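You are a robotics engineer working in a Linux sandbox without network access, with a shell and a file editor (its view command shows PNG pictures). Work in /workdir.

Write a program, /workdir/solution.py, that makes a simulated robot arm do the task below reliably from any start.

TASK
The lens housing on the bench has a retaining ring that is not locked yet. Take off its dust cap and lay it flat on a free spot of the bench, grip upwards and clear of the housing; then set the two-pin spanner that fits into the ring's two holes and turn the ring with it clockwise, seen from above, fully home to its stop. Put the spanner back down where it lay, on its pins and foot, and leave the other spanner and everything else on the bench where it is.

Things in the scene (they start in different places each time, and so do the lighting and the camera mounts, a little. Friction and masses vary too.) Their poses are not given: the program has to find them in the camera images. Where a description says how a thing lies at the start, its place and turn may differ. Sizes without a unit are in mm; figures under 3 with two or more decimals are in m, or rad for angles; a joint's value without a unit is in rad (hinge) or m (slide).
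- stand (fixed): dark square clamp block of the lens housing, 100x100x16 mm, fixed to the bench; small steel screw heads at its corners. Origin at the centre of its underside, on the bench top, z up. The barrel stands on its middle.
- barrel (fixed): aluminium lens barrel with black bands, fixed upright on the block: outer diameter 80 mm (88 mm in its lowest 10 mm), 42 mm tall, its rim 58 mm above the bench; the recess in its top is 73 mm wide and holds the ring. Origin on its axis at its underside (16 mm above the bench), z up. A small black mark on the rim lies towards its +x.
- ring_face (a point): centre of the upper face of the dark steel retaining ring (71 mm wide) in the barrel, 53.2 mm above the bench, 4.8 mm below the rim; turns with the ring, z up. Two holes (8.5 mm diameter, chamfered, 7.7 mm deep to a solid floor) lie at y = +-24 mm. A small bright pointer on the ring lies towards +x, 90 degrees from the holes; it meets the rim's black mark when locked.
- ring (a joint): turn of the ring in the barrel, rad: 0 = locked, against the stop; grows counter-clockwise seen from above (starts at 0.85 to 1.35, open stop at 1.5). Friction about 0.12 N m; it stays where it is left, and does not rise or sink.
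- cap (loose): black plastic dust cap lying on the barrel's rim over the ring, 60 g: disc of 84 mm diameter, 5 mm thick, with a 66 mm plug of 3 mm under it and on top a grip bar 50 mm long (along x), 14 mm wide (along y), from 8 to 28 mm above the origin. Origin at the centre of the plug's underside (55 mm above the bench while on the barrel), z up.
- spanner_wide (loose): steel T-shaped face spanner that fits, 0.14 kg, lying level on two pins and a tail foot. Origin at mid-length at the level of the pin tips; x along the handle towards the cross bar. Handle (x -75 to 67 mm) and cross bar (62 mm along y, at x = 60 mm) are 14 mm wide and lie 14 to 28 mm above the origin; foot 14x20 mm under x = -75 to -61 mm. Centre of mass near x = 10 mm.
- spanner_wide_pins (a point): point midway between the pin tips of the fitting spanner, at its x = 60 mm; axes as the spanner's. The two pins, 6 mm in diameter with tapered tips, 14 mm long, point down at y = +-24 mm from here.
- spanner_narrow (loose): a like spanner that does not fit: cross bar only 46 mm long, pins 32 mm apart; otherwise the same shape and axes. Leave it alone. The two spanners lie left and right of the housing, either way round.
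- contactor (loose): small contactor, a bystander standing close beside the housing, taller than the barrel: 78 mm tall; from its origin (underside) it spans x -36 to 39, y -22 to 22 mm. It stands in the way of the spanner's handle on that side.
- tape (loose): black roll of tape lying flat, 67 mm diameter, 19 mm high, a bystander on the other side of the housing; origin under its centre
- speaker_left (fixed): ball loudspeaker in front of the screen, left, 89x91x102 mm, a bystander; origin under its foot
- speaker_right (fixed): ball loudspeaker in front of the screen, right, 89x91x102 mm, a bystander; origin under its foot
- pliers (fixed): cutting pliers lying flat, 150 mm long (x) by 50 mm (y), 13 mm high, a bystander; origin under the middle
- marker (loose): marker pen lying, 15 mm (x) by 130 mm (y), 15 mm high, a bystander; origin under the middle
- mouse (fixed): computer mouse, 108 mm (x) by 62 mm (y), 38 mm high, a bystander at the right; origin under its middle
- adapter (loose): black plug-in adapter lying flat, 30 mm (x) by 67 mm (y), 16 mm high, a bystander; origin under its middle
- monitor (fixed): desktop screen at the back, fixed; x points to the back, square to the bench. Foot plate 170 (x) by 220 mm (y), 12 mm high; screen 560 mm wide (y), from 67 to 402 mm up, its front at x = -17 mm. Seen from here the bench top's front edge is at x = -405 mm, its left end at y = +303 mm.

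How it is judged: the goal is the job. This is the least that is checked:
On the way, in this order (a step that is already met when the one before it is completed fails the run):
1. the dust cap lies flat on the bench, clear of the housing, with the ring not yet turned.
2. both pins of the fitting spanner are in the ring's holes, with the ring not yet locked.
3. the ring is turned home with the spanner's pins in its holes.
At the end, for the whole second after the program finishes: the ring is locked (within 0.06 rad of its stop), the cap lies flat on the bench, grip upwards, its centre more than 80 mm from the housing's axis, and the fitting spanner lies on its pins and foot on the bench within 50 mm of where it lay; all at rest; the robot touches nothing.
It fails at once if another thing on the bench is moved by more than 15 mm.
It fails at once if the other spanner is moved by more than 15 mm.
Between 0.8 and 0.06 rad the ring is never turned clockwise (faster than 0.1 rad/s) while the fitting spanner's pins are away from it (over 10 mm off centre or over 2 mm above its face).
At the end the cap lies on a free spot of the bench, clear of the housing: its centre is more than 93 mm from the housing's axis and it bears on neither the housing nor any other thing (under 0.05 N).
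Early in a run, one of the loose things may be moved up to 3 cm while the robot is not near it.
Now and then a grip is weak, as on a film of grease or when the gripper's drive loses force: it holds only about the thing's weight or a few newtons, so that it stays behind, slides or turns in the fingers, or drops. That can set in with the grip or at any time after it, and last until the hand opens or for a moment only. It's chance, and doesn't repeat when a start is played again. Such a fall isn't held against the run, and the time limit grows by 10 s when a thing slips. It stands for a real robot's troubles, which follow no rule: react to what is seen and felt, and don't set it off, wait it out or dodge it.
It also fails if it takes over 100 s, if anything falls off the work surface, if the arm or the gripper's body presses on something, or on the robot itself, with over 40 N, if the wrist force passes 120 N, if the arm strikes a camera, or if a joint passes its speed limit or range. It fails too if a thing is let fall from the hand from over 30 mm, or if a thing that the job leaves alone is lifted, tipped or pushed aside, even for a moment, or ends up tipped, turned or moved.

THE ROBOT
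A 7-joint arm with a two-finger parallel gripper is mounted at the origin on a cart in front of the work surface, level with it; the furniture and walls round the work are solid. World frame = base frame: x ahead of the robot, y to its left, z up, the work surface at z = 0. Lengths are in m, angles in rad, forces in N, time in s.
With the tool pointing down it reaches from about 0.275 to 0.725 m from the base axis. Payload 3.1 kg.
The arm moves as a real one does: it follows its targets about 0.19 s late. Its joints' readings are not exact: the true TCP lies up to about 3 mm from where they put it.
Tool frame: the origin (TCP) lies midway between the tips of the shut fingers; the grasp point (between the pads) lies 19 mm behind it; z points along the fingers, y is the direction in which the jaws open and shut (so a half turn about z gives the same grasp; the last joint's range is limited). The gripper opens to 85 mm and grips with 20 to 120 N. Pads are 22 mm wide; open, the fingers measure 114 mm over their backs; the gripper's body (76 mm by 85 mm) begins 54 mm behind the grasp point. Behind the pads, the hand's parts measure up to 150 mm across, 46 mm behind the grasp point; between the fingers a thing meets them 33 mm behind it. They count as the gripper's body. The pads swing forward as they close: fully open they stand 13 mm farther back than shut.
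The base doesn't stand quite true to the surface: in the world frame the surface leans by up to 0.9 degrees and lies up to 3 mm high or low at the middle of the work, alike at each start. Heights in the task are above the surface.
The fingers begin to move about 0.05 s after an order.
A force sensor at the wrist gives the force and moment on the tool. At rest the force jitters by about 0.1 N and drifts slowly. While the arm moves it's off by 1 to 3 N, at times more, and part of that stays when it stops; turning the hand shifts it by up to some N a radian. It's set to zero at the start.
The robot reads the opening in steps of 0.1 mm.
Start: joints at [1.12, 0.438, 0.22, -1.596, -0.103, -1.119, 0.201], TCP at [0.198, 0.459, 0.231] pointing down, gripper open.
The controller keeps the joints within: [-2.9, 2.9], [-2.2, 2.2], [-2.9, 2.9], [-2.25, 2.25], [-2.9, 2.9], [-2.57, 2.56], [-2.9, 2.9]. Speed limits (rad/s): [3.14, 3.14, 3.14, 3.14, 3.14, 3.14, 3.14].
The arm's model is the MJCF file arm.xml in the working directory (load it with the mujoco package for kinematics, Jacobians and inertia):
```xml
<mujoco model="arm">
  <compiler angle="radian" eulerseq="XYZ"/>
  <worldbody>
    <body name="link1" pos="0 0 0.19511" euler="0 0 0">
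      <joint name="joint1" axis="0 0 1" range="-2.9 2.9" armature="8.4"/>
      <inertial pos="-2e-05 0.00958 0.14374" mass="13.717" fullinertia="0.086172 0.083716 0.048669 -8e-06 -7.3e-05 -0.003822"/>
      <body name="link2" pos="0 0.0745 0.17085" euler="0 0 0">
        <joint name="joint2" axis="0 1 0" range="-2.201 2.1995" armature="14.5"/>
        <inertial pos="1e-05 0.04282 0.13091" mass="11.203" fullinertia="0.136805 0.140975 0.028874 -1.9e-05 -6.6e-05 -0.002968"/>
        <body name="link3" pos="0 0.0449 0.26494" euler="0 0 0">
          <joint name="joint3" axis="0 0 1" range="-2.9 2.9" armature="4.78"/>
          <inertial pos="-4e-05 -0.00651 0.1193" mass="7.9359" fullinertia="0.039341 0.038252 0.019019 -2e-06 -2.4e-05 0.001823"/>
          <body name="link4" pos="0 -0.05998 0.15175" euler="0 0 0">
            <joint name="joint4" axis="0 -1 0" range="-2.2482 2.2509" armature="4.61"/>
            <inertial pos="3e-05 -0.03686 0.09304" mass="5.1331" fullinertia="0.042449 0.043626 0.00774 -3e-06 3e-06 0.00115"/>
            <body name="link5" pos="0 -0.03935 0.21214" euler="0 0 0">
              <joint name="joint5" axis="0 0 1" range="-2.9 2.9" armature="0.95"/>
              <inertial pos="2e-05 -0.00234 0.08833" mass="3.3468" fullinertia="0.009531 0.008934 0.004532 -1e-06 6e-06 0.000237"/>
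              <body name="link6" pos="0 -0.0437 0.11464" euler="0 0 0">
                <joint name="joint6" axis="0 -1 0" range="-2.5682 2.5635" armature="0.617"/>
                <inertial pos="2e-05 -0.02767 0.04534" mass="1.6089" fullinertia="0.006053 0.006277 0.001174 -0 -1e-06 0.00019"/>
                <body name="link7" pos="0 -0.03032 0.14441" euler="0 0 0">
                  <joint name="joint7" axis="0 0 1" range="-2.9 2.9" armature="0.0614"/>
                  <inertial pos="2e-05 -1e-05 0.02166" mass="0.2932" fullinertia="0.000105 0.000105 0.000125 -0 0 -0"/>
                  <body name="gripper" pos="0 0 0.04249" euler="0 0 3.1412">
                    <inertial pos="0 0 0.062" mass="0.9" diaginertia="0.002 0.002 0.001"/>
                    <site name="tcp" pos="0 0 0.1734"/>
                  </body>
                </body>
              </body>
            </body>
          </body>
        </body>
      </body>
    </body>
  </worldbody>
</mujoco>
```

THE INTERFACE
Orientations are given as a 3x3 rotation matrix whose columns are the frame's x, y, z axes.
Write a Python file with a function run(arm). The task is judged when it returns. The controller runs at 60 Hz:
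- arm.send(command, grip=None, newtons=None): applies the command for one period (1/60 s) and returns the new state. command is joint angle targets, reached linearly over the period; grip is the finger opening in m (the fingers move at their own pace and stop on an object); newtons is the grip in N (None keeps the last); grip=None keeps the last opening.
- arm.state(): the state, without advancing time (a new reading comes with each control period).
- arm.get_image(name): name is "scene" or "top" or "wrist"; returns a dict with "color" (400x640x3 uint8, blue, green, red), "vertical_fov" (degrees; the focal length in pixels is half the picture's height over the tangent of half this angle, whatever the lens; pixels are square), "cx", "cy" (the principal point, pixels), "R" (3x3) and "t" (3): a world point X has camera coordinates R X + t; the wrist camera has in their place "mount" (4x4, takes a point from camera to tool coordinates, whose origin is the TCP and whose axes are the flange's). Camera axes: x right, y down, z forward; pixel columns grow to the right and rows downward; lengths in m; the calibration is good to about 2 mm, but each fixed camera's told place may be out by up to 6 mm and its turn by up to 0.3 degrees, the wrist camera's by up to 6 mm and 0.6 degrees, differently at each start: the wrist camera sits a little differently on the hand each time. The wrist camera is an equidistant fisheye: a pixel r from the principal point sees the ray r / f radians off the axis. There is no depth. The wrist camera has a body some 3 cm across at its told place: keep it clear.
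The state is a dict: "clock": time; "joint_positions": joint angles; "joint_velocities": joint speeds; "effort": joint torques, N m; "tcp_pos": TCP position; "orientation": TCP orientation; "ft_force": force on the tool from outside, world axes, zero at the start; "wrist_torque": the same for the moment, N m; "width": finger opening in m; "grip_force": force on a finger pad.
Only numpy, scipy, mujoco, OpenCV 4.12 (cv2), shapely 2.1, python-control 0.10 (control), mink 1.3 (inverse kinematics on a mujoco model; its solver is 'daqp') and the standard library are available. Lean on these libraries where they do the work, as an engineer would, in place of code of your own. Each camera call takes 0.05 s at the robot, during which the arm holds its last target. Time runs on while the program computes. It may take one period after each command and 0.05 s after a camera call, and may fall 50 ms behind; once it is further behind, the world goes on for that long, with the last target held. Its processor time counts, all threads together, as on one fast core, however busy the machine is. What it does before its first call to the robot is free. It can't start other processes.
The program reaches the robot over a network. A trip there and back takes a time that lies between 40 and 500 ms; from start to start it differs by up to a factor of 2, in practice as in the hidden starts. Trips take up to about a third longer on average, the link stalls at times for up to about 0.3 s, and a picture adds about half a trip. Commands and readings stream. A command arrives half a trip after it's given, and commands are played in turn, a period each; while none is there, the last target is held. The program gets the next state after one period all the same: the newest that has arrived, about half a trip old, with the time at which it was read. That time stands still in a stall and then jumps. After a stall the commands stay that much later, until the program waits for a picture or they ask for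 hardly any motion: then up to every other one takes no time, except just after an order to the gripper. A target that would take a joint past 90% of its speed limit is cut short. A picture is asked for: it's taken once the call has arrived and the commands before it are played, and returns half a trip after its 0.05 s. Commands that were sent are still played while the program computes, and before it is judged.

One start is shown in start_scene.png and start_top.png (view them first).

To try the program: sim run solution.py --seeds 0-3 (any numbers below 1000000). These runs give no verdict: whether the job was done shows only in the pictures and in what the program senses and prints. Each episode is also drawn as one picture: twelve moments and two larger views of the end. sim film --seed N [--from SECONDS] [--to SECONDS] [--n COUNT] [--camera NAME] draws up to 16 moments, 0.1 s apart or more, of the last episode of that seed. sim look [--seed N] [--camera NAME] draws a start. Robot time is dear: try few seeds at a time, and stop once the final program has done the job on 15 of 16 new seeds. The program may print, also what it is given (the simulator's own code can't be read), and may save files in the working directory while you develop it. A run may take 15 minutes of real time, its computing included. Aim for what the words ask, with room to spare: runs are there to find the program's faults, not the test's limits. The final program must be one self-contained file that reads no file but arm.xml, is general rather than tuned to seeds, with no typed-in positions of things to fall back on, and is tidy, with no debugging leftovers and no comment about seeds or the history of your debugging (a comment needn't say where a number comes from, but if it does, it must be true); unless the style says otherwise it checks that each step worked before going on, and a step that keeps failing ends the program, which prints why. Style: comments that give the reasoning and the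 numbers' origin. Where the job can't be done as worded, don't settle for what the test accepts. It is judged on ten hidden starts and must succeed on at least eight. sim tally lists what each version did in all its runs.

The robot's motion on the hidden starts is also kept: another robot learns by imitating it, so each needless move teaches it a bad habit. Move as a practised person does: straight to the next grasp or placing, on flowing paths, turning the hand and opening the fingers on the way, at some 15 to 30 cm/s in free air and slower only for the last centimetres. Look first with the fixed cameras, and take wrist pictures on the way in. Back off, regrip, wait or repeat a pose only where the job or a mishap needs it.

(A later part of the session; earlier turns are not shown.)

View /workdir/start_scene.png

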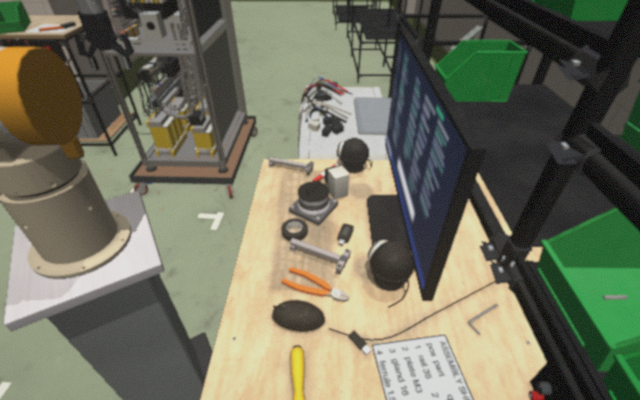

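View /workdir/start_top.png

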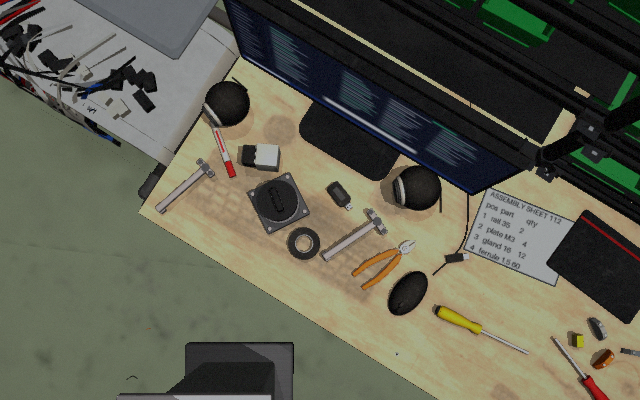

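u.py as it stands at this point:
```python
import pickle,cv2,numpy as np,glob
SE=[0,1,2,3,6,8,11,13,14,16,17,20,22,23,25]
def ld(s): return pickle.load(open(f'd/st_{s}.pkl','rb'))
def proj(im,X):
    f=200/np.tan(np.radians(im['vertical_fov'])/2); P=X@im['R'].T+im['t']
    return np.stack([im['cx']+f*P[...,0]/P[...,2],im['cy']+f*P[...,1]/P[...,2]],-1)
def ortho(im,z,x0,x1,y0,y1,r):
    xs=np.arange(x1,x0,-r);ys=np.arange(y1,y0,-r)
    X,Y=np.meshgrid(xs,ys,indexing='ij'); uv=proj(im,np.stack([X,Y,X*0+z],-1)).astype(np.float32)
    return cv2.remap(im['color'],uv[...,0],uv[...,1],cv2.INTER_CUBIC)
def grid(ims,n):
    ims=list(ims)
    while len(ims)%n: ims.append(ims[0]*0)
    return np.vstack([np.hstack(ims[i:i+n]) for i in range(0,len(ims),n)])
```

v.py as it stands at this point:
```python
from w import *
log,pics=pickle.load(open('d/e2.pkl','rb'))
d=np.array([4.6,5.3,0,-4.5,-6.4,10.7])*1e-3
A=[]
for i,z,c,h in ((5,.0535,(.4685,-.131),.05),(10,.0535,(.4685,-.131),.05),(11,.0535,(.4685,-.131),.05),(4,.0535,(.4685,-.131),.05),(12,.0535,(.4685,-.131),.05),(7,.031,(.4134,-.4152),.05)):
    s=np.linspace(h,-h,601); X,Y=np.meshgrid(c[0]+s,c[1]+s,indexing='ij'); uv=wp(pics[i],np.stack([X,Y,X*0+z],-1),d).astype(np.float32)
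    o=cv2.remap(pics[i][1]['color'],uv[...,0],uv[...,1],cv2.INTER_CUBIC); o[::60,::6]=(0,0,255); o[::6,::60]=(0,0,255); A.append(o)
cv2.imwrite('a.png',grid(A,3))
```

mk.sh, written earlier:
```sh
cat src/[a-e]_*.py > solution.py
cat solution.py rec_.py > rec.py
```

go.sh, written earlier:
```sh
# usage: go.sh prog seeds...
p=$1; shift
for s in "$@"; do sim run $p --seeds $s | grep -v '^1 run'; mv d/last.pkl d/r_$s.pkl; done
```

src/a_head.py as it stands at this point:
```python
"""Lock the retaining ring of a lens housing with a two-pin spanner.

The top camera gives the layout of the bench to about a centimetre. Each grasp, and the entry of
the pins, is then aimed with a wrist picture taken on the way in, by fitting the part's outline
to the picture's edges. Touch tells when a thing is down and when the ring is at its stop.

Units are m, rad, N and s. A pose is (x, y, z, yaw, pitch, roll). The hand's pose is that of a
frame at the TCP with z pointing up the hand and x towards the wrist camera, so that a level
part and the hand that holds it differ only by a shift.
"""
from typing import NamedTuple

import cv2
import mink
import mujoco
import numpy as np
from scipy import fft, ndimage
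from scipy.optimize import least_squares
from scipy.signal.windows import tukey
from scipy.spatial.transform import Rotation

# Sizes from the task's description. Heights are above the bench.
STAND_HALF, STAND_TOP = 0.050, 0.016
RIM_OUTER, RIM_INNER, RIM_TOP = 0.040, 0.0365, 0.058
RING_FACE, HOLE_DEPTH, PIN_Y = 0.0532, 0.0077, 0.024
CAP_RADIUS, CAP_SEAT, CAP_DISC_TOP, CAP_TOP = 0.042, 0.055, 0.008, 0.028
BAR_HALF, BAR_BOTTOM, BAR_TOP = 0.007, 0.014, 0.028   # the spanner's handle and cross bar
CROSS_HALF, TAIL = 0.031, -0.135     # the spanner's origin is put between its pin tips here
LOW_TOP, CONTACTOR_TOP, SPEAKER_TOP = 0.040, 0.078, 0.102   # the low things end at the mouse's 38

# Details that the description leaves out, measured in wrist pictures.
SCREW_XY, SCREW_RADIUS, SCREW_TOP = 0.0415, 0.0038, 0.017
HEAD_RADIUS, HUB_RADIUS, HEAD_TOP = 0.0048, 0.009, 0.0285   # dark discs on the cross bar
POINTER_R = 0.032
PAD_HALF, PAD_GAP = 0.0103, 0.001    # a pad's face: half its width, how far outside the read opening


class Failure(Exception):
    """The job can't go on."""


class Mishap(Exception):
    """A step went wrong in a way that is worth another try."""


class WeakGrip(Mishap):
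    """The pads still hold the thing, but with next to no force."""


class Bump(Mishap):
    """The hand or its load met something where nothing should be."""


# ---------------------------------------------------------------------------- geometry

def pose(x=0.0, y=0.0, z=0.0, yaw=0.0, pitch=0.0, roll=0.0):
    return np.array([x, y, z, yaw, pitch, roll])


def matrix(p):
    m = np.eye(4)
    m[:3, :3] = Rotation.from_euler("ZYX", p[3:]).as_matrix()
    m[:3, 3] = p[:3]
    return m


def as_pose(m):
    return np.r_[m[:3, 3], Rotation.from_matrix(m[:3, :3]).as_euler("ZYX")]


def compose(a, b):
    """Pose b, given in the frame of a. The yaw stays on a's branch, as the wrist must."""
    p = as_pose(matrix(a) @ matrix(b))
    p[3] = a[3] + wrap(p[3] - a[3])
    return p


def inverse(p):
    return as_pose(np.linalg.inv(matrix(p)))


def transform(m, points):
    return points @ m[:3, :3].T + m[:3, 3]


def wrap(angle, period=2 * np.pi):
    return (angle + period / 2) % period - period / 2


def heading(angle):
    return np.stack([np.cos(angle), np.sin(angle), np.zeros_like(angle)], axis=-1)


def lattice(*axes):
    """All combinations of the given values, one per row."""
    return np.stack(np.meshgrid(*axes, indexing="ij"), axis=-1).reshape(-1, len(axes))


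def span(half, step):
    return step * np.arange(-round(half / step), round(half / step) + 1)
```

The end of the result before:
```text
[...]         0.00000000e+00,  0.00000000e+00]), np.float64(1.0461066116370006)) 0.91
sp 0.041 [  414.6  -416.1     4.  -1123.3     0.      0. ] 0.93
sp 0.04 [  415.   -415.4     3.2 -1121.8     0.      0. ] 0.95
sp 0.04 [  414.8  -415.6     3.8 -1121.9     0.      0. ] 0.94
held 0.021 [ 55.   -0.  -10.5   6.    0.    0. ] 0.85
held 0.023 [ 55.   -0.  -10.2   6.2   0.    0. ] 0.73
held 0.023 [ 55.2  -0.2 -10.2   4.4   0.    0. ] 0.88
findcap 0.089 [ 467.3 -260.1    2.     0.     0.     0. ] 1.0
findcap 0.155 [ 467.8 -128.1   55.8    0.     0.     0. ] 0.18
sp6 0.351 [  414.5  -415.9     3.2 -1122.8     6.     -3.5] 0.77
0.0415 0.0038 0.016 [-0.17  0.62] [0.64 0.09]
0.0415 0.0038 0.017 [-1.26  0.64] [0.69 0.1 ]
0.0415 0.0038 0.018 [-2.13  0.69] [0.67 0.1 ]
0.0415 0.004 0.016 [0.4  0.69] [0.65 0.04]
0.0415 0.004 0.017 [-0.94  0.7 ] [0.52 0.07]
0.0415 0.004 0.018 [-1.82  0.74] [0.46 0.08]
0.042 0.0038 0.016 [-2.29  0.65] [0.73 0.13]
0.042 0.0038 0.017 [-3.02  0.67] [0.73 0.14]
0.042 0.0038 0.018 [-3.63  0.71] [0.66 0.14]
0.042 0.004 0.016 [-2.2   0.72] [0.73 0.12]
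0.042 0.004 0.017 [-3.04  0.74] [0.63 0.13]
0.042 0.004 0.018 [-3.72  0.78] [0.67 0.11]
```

```bash
cd /workdir; sed -i 's/0.0415, 0.0038, 0.017/0.0415, 0.004, 0.017/' src/a_head.py; sh mk.sh; sh go.sh rec.py 1
cat > pl.py <<'E'
import sys,pickle,numpy as np,cv2
from u import grid
def load(s): return pickle.load(open(f'd/r_{s}.pkl','rb'))
def plot(s):
    r=load(s); L=[l for l in r['log'] if l[0] is not None]; t=np.array([l[3]['clock'] for l in L]); X=np.array([l[0] for l in L]); P=np.array([l[3]['tcp_pos'] for l in L]); F=np.array([l[3]['ft_force'] for l in L]); M=np.array([l[3]['wrist_torque'] for l in L])
    W=np.array([[l[3]['width']*1e3,l[3]['grip_force']] for l in L]); v=np.r_[0,np.linalg.norm(np.diff(X[:,:3],axis=0),axis=1)*60]
    rows=[]
    for name,Y,lo,hi in (('z cmd/meas',np.c_[X[:,2],P[:,2]]*1e3,0,160),('speed, yawrate/10',np.c_[v,np.r_[0,abs(np.diff(X[:,3]))*6]],0,.5),('F',F,-20,30),('Mz',M[:,2:],-1,1.5),('width/grip',W,0,90)):
        im=np.full((220,1800,3),255,np.uint8); px=(t/t[-1]*1790).astype(int)
        for k in range(int(t[-1])+1): x=int(k/t[-1]*1790); cv2.line(im,(x,0),(x,219),(230,230,230)); cv2.putText(im,str(k),(x,215),0,.35,(0,0,0))
        for g in np.linspace(lo,hi,6): y=int(210-(g-lo)/(hi-lo)*200); cv2.line(im,(0,y),(1799,y),(220,220,220)); cv2.putText(im,'%.2g'%g if abs(g)<10 else '%d'%g,(0,y),0,.35,(0,0,0))
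        for j in range(Y.shape[1]): cv2.polylines(im,[np.c_[px,210-(Y[:,j]-lo)/(hi-lo)*200].astype(np.int32)],False,[(0,0,220),(0,150,0),(220,0,0)][j],1,cv2.LINE_AA)
        cv2.putText(im,name,(40,14),0,.5,(0,0,0)); rows.append(im)
    cv2.imwrite('b.png',np.vstack(rows))
def pics(s,sel=None):
    r=load(s); A=[]
    for i,p in enumerate(r['pics']):
        a=p[1]['color'].copy()
        for j,uv,f,_,_ in r['fits']:
            if j==i:
                for q,ff in zip(uv,f):
                    if 0<=q[0]<639 and 0<=q[1]<399: a[int(q[1]+.5),int(q[0]+.5)]=(0,255,0) if ff else (0,0,255)
        cv2.putText(a,f'{s}:{i} t={p[3]:.1f}',(5,15),0,.5,(255,255,255)); A.append(a)
    return A if sel is None else [A[i] for i in sel]
if __name__=='__main__':
    plot(sys.argv[1]); cv2.imwrite('a.png',grid(pics(sys.argv[1]),3))
E
python pl.py 1
```

View /workdir/a.png

View /workdir/b.png

```text
seed 1: ran (51.55 s, 0.6 s of it while the program computed)
  peaks (forces smoothed over 0.04 s; joint_speed as a share of its limit): {'wrist_N': 60.81, 'joint_speed': 0.38}
  printed:
    14.1 s, spanner: an unexpected force of 14 N
    22.1 s, spanner: an unexpected force of 15 N
    30.1 s, spanner: an unexpected force of 15 N
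    38.0 s, spanner: an unexpected force of 15 N
    46.4 s, spanner: an unexpected force of 15 N
    stopped: the spanner's work couldn't be finished in 5 tries
    approach_cap@0.8 move_cap@4.2 release@8.4 pick_spanner@8.9 insert_pins@12.4 put_spanner_back@14.1 release@17.4 pick_spanner@17.9 insert_pins@20.4 put_spanner_back@22.1 release@25.4 pick_spanner@25.8 insert_pins@28.4 put_spanner_back@30.1 release@33.4 pick_spanner@33.9 insert_pins@36.3 put_spanner_back@38.0 release@41.5 pick_spanner@42.2 insert_pins@44.6 put_spanner_back@46.4 release@49.6
    support [0.98, 0.99, 0.69, 0.81, 0.64, 0.92, 0.83, 0.83, 0.89, 0.82, 0.85, 0.88, 0.87, 0.73, 0.87, 0.87, 0.85, 0.87, 0.82, 0.8]
seed 1 drawn, picture: /workdir/pics/film_19_1.png
```

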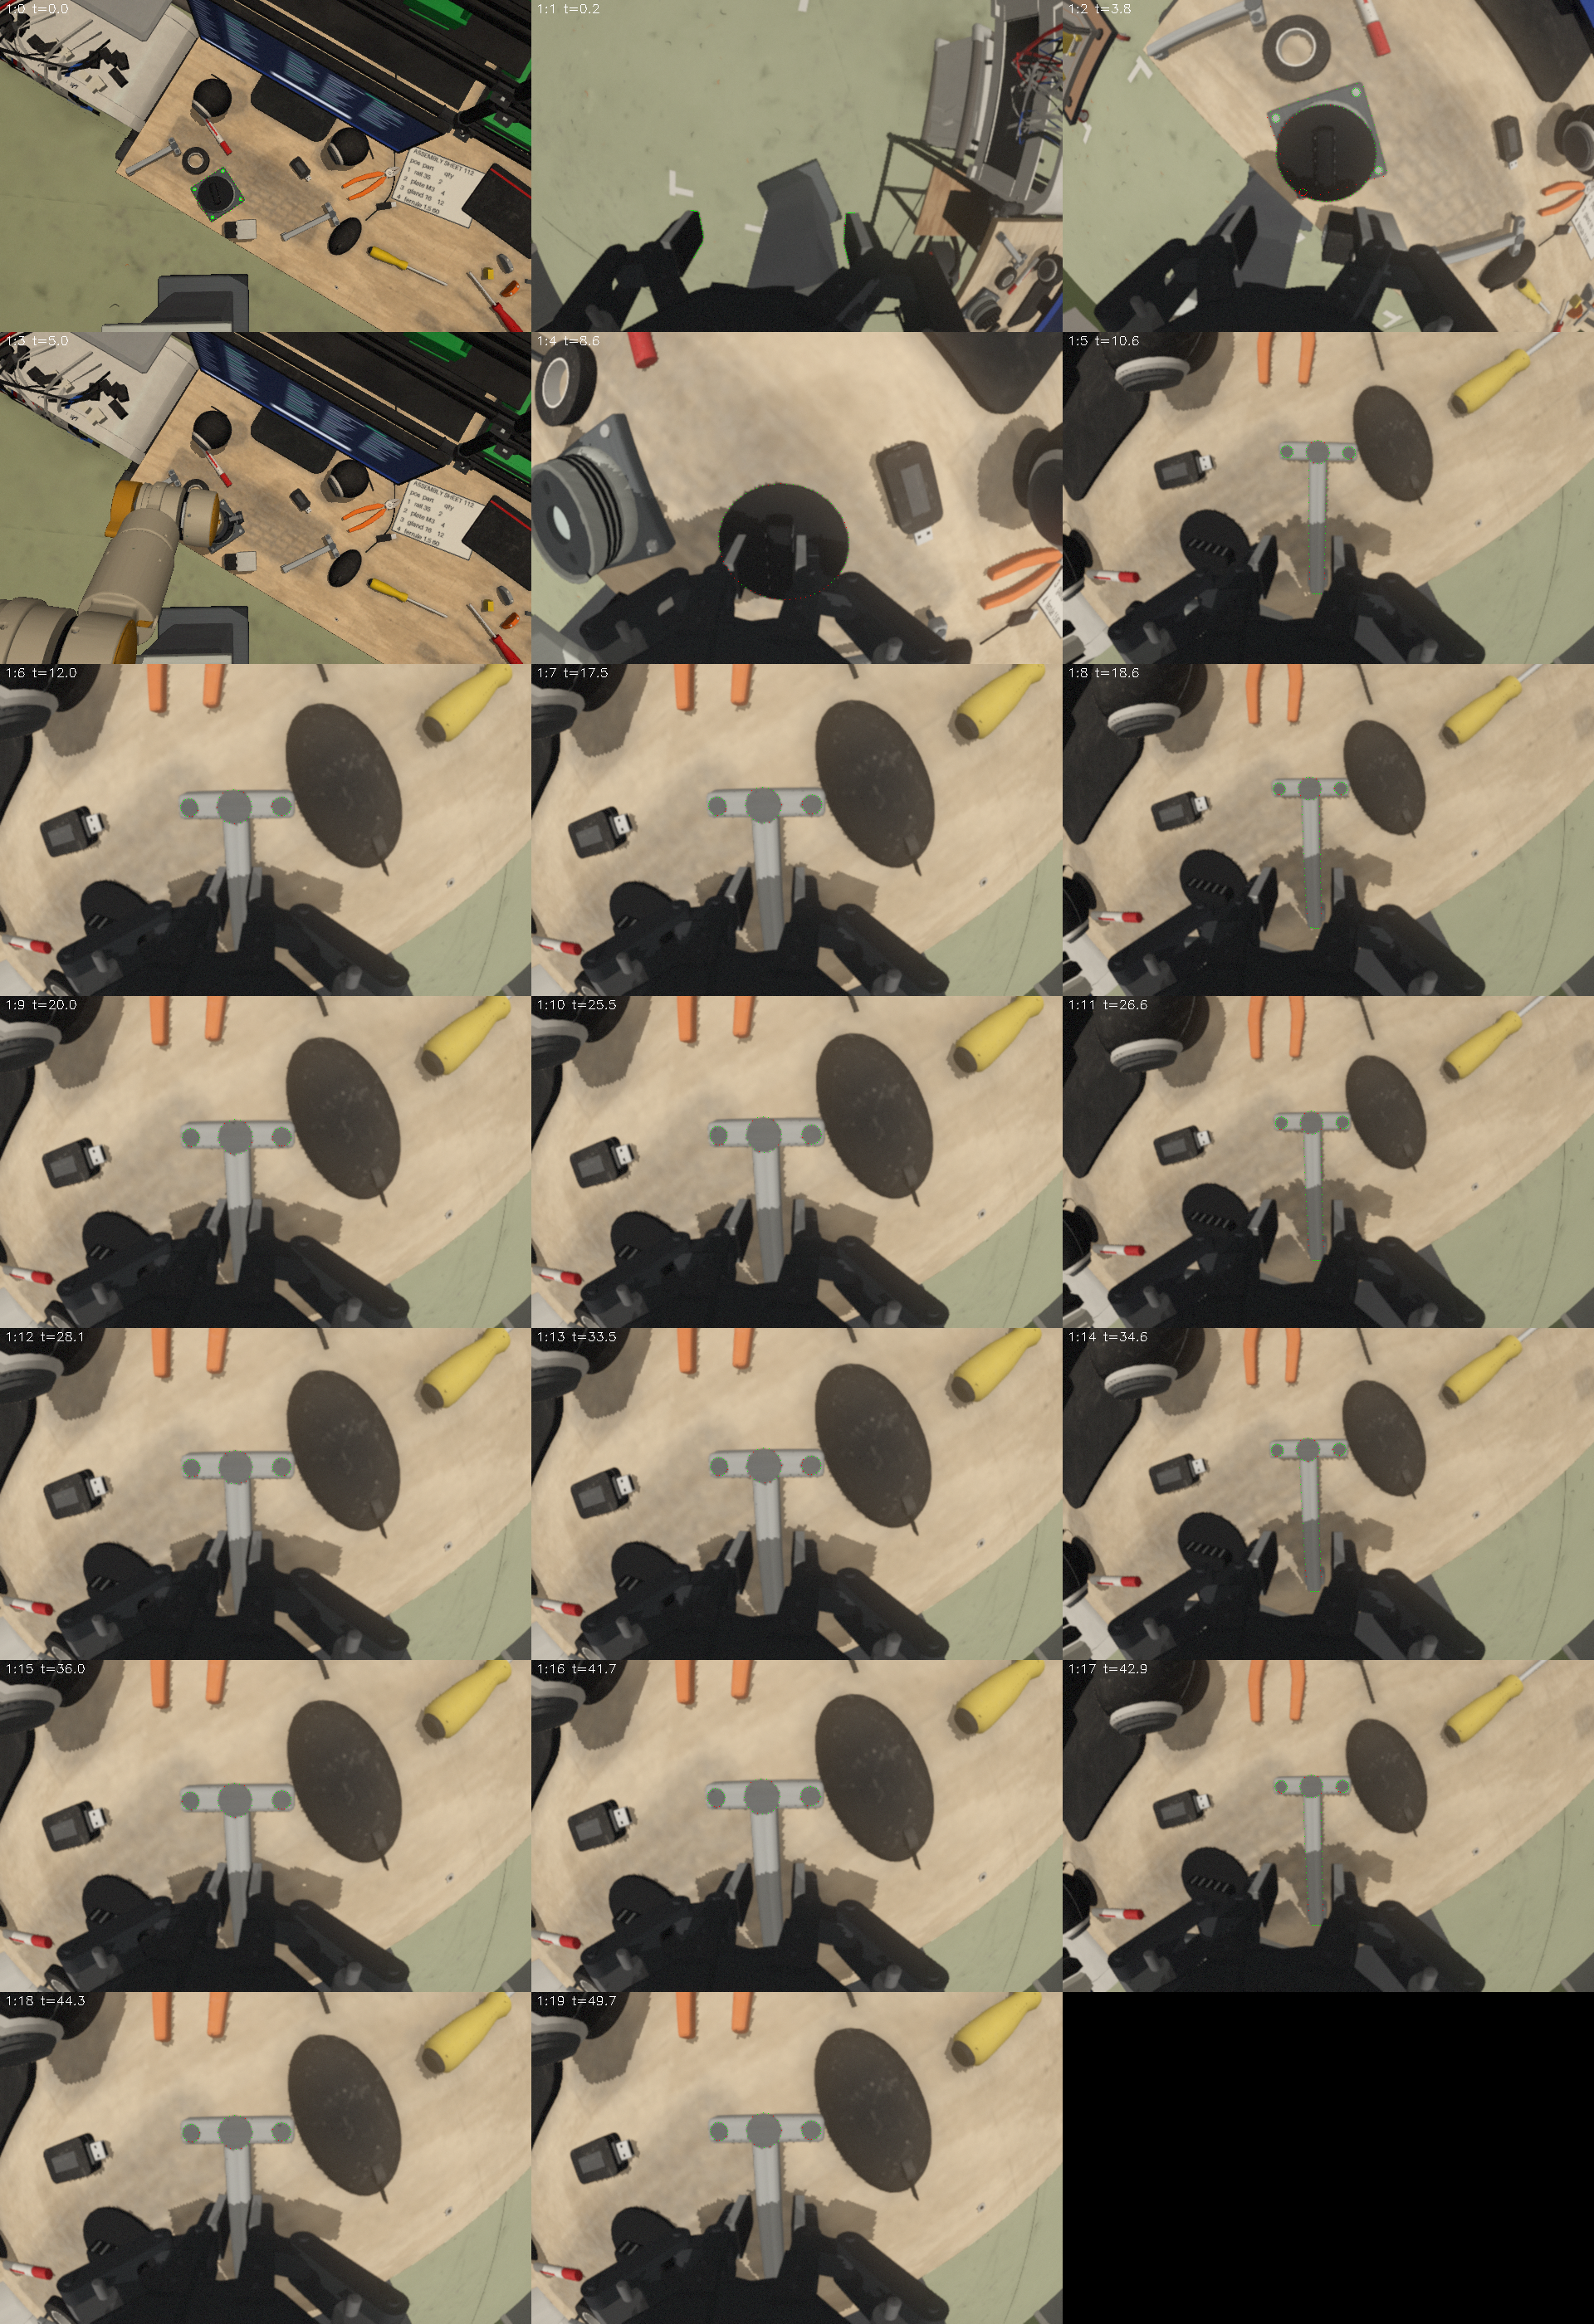

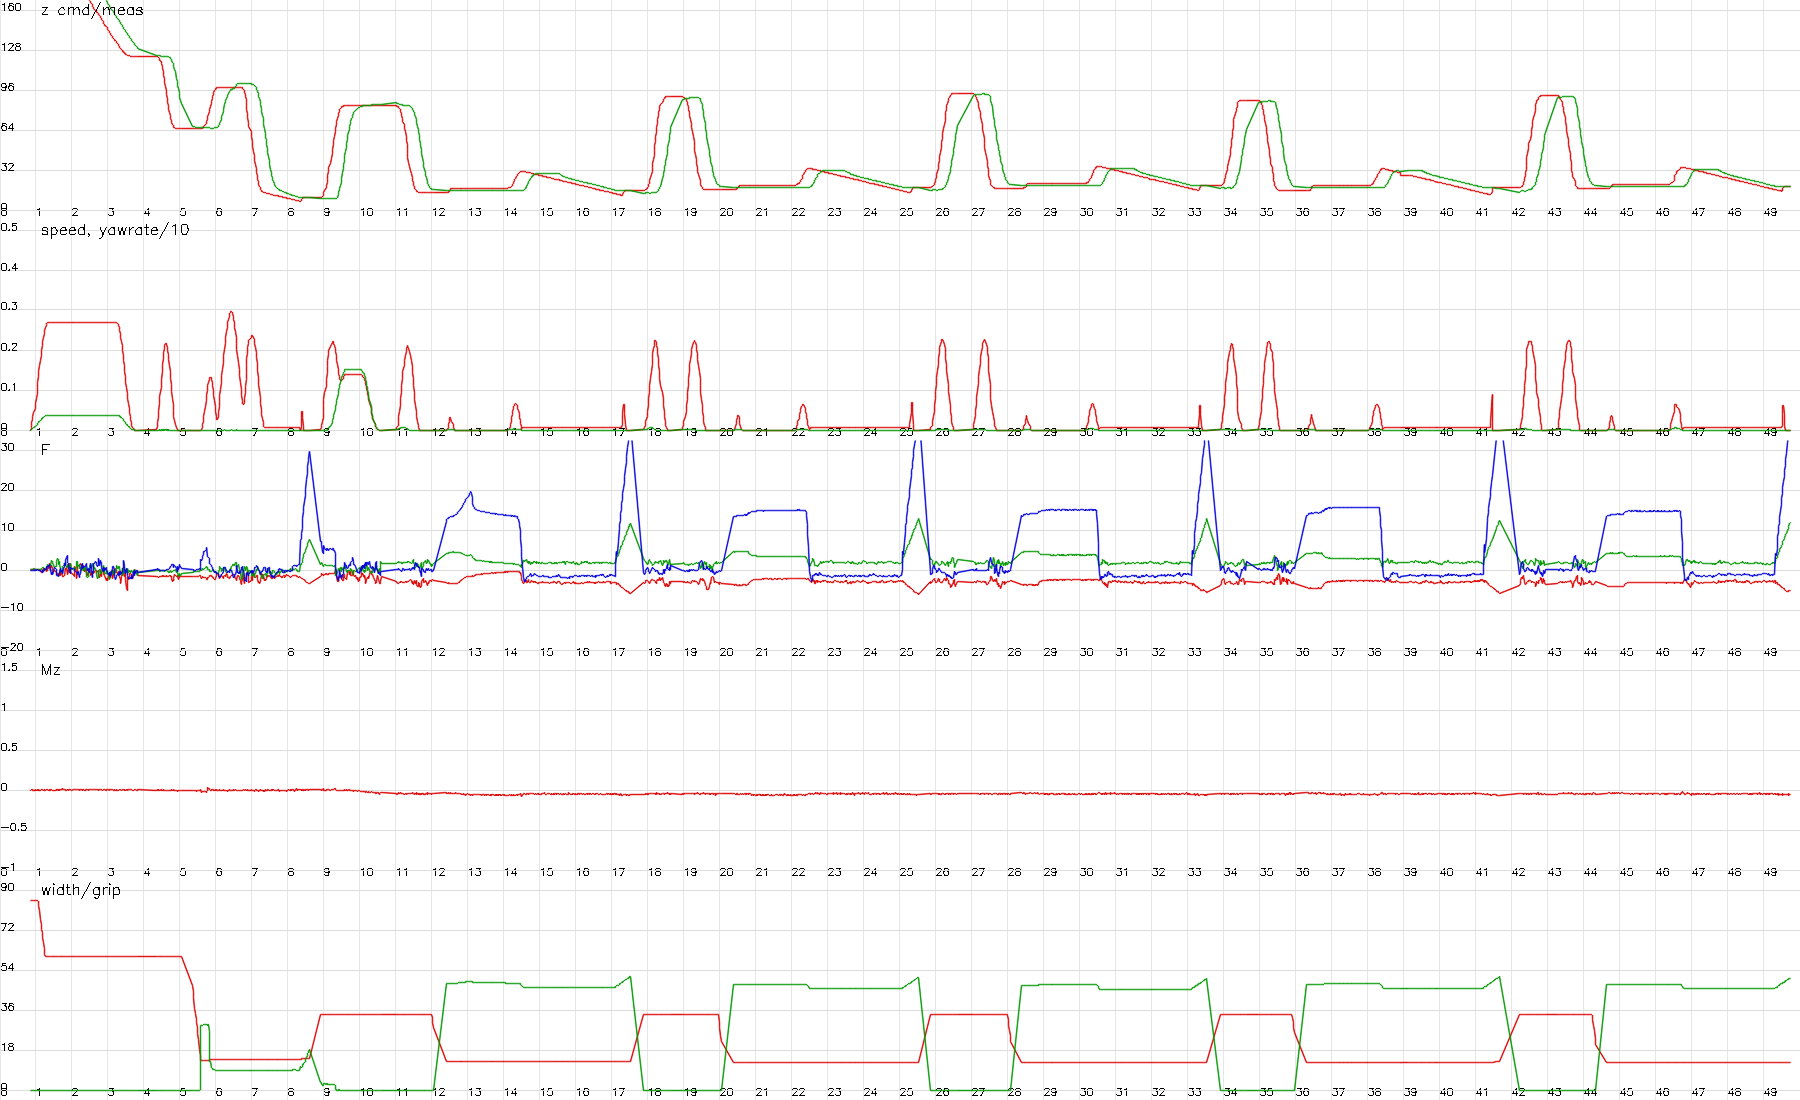

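```bash
cd /workdir; cat > v.py <<'E'
import pickle,numpy as np
from scipy.optimize import least_squares
from scipy.signal import lsim
log,pics=pickle.load(open('d/e1.pkl','rb'))
from pl import load
r=load(1); L=r['log']
def show(a,b):
    for l in L[a:b:3]: print(round(l[3]['clock'],3),(l[0][:3]*1e3).round(1),((l[3]['tcp_pos']-l[0][:3])*1e3).round(1),l[3]['ft_force'].round(1),l[3]['width'],round(l[3]['grip_force']))
print(r['ev'][:8]); print([(p[3],p[2]['clock']) for p in r['pics']])
i=r['ev'][5][1]; show(i,i+70)
# identify on the first long move
n=r['ev'][1][1]; Q=np.array([l[1] for l in L[:n]]); t=np.array([l[3]['clock'] for l in L[:n]]); M=np.array([l[3]['joint_positions'] for l in L[:n]]); tc=np.arange(n)/60; t0=np.median(t-tc)
for j in (0,1,3,5,6):
    def res(p):
        y=lsim(([1],[p[1]*p[2],p[1]+p[2],1]),Q[:,j]-Q[0,j],tc)[1]+Q[0,j]; return np.interp(t-t0-p[0],tc,y)-M[:,j]
    s=least_squares(res,[.2,.1,.03]); print(j,s.x.round(3),s.fun.std().round(5),np.ptp(Q[:,j]).round(2))
E
python v.py
```

```text
[('approach_cap', 0, 0.8333), ('move_cap', 180, 4.1833), ('release', 408, 8.425), ('pick_spanner', 417, 8.9083), ('insert_pins', 583, 12.4), ('put_spanner_back', 686, 14.1083), ('release', 882, 17.3833), ('pick_spanner', 891, 17.8917)]
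[(0.0, 0.225), (0.225, 0.8333), (3.8333, 4.1833), (5.0333, 5.3333), (8.5917, 8.9083), (10.6, 10.9583), (12.0417, 12.3833), (17.5167, 17.8917), (18.6417, 18.95), (20.0417, 20.3667), (25.525, 25.8333), (26.6, 27.025), (28.0833, 28.3917), (33.5333, 33.9083), (34.625, 34.9417), (35.9667, 36.2833), (41.6583, 42.2083), (42.9417, 43.2667), (44.3333, 44.625), (49.7333, 50.075)]
14.125 [ 391.8 -368.7   17.6] [ 0.4 -0.6 -1.9] [-0.4  1.7 13.6] 0.012726 48
14.192 [ 391.8 -368.7   18.1] [ 0.4 -0.6 -2.3] [-0.4  1.6 13.7] 0.012726 48
14.233 [ 391.9 -368.8   19.6] [ 0.4 -0.5 -3.8] [-0.4  1.6 13.6] 0.012726 48
14.275 [ 392.  -369.    22.2] [ 0.3 -0.3 -6.5] [-0.4  1.6 13.5] 0.012726 48
14.333 [ 392.1 -369.2   25.4] [ 0.2 -0.1 -9.7] [-0.4  1.4 13.5] 0.012726 48
14.392 [ 392.1 -369.3   28.4] [  0.1   0.  -12.6] [-0.4  1.4 13. ] 0.012726 48
14.433 [ 392.2 -369.3   30.4] [  0.1   0.1 -14.6] [-0.5  1.2 11.2] 0.012726 48
14.483 [ 392.2 -369.4   31.1] [  0.    0.1 -15.3] [-1.7  0.6  5.4] 0.012726 47
14.517 [ 392.2 -369.4   31. ] [ -0.3   0.4 -15.1] [-3.   1.6  1. ] 0.012726 47
14.583 [ 392.2 -369.4   30.7] [ -0.9   1.1 -13.9] [-2.9  2.3 -2.6] 0.012726 46
14.617 [ 392.2 -369.4   30.3] [ -1.4   1.6 -12. ] [-3.   2.5 -2.2] 0.012726 46
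14.675 [ 392.2 -369.4   30. ] [-1.9  1.8 -8.3] [-2.4  2.  -1.7] 0.012726 46
14.742 [ 392.2 -369.4   29.6] [-2.   1.6 -4.2] [-3.1  1.5 -1. ] 0.012726 46
14.783 [ 392.2 -369.4   29.3] [-1.9  1.4 -2.2] [-2.8  1.6 -1.4] 0.012726 46
14.833 [ 392.2 -369.4   28.9] [-1.5  1.1 -0.6] [-2.9  2.1 -1.4] 0.012726 46
14.883 [ 392.2 -369.4   28.6] [-1.1  0.7  0.5] [-2.8  1.8 -1. ] 0.012726 46
14.933 [ 392.2 -369.4   28.2] [-0.8  0.4  1.1] [-3.3  1.9 -1.4] 0.012726 46
14.975 [ 392.2 -369.4   27.9] [-0.6  0.5  1.4] [-3.1  1.9 -1.5] 0.012726 46
15.033 [ 392.2 -369.4   27.5] [-0.4  0.5  1.8] [-3.   1.6 -1.6] 0.012726 46
15.075 [ 392.2 -369.4   27.2] [-0.3  0.4  2.2] [-2.9  1.8 -1.5] 0.012726 46
15.125 [ 392.2 -369.4   26.8] [-0.3  0.3  2.6] [-3.2  1.6 -1.6] 0.012726 46
15.175 [ 392.2 -369.4   26.5] [-0.2  0.3  3. ] [-3.2  1.7 -1.7] 0.012726 46
15.233 [ 392.2 -369.4   26.1] [-0.1  0.2  3.3] [-3.1  1.8 -1.6] 0.012726 46
15.292 [ 392.2 -369.4   25.8] [-0.2  0.1  3.7] [-3.2  1.8 -1.8] 0.012726 46
0 [0.235 0.083 0.083] 0.00117 1.32
1 [0.342 0.059 0.008] 0.00294 0.3
3 [0.258 0.135 0.   ] 0.00271 0.49
5 [0.182 0.104 0.104] 0.00219 0.38
6 [0.214 0.089 0.089] 0.00053 0.61
scipy/signal/_ltisys.py:1970: RuntimeWarning: overflow encountered in matmul
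  xout[i] = xout[i-1] @ Ad + U[i-1] @ Bd0 + U[i] @ Bd1
scipy/signal/_ltisys.py:1972: RuntimeWarning: overflow encountered in matmul
  yout = squeeze(xout @ C.T) + squeeze(U @ D.T)
scipy/signal/_ltisys.py:1972: RuntimeWarning: invalid value encountered in matmul
  yout = squeeze(xout @ C.T) + squeeze(U @ D.T)
scipy/optimize/_lsq/trf.py:527: RuntimeWarning: overflow encountered in dot
  cost_new = 0.5 * np.dot(f_new, f_new)
```

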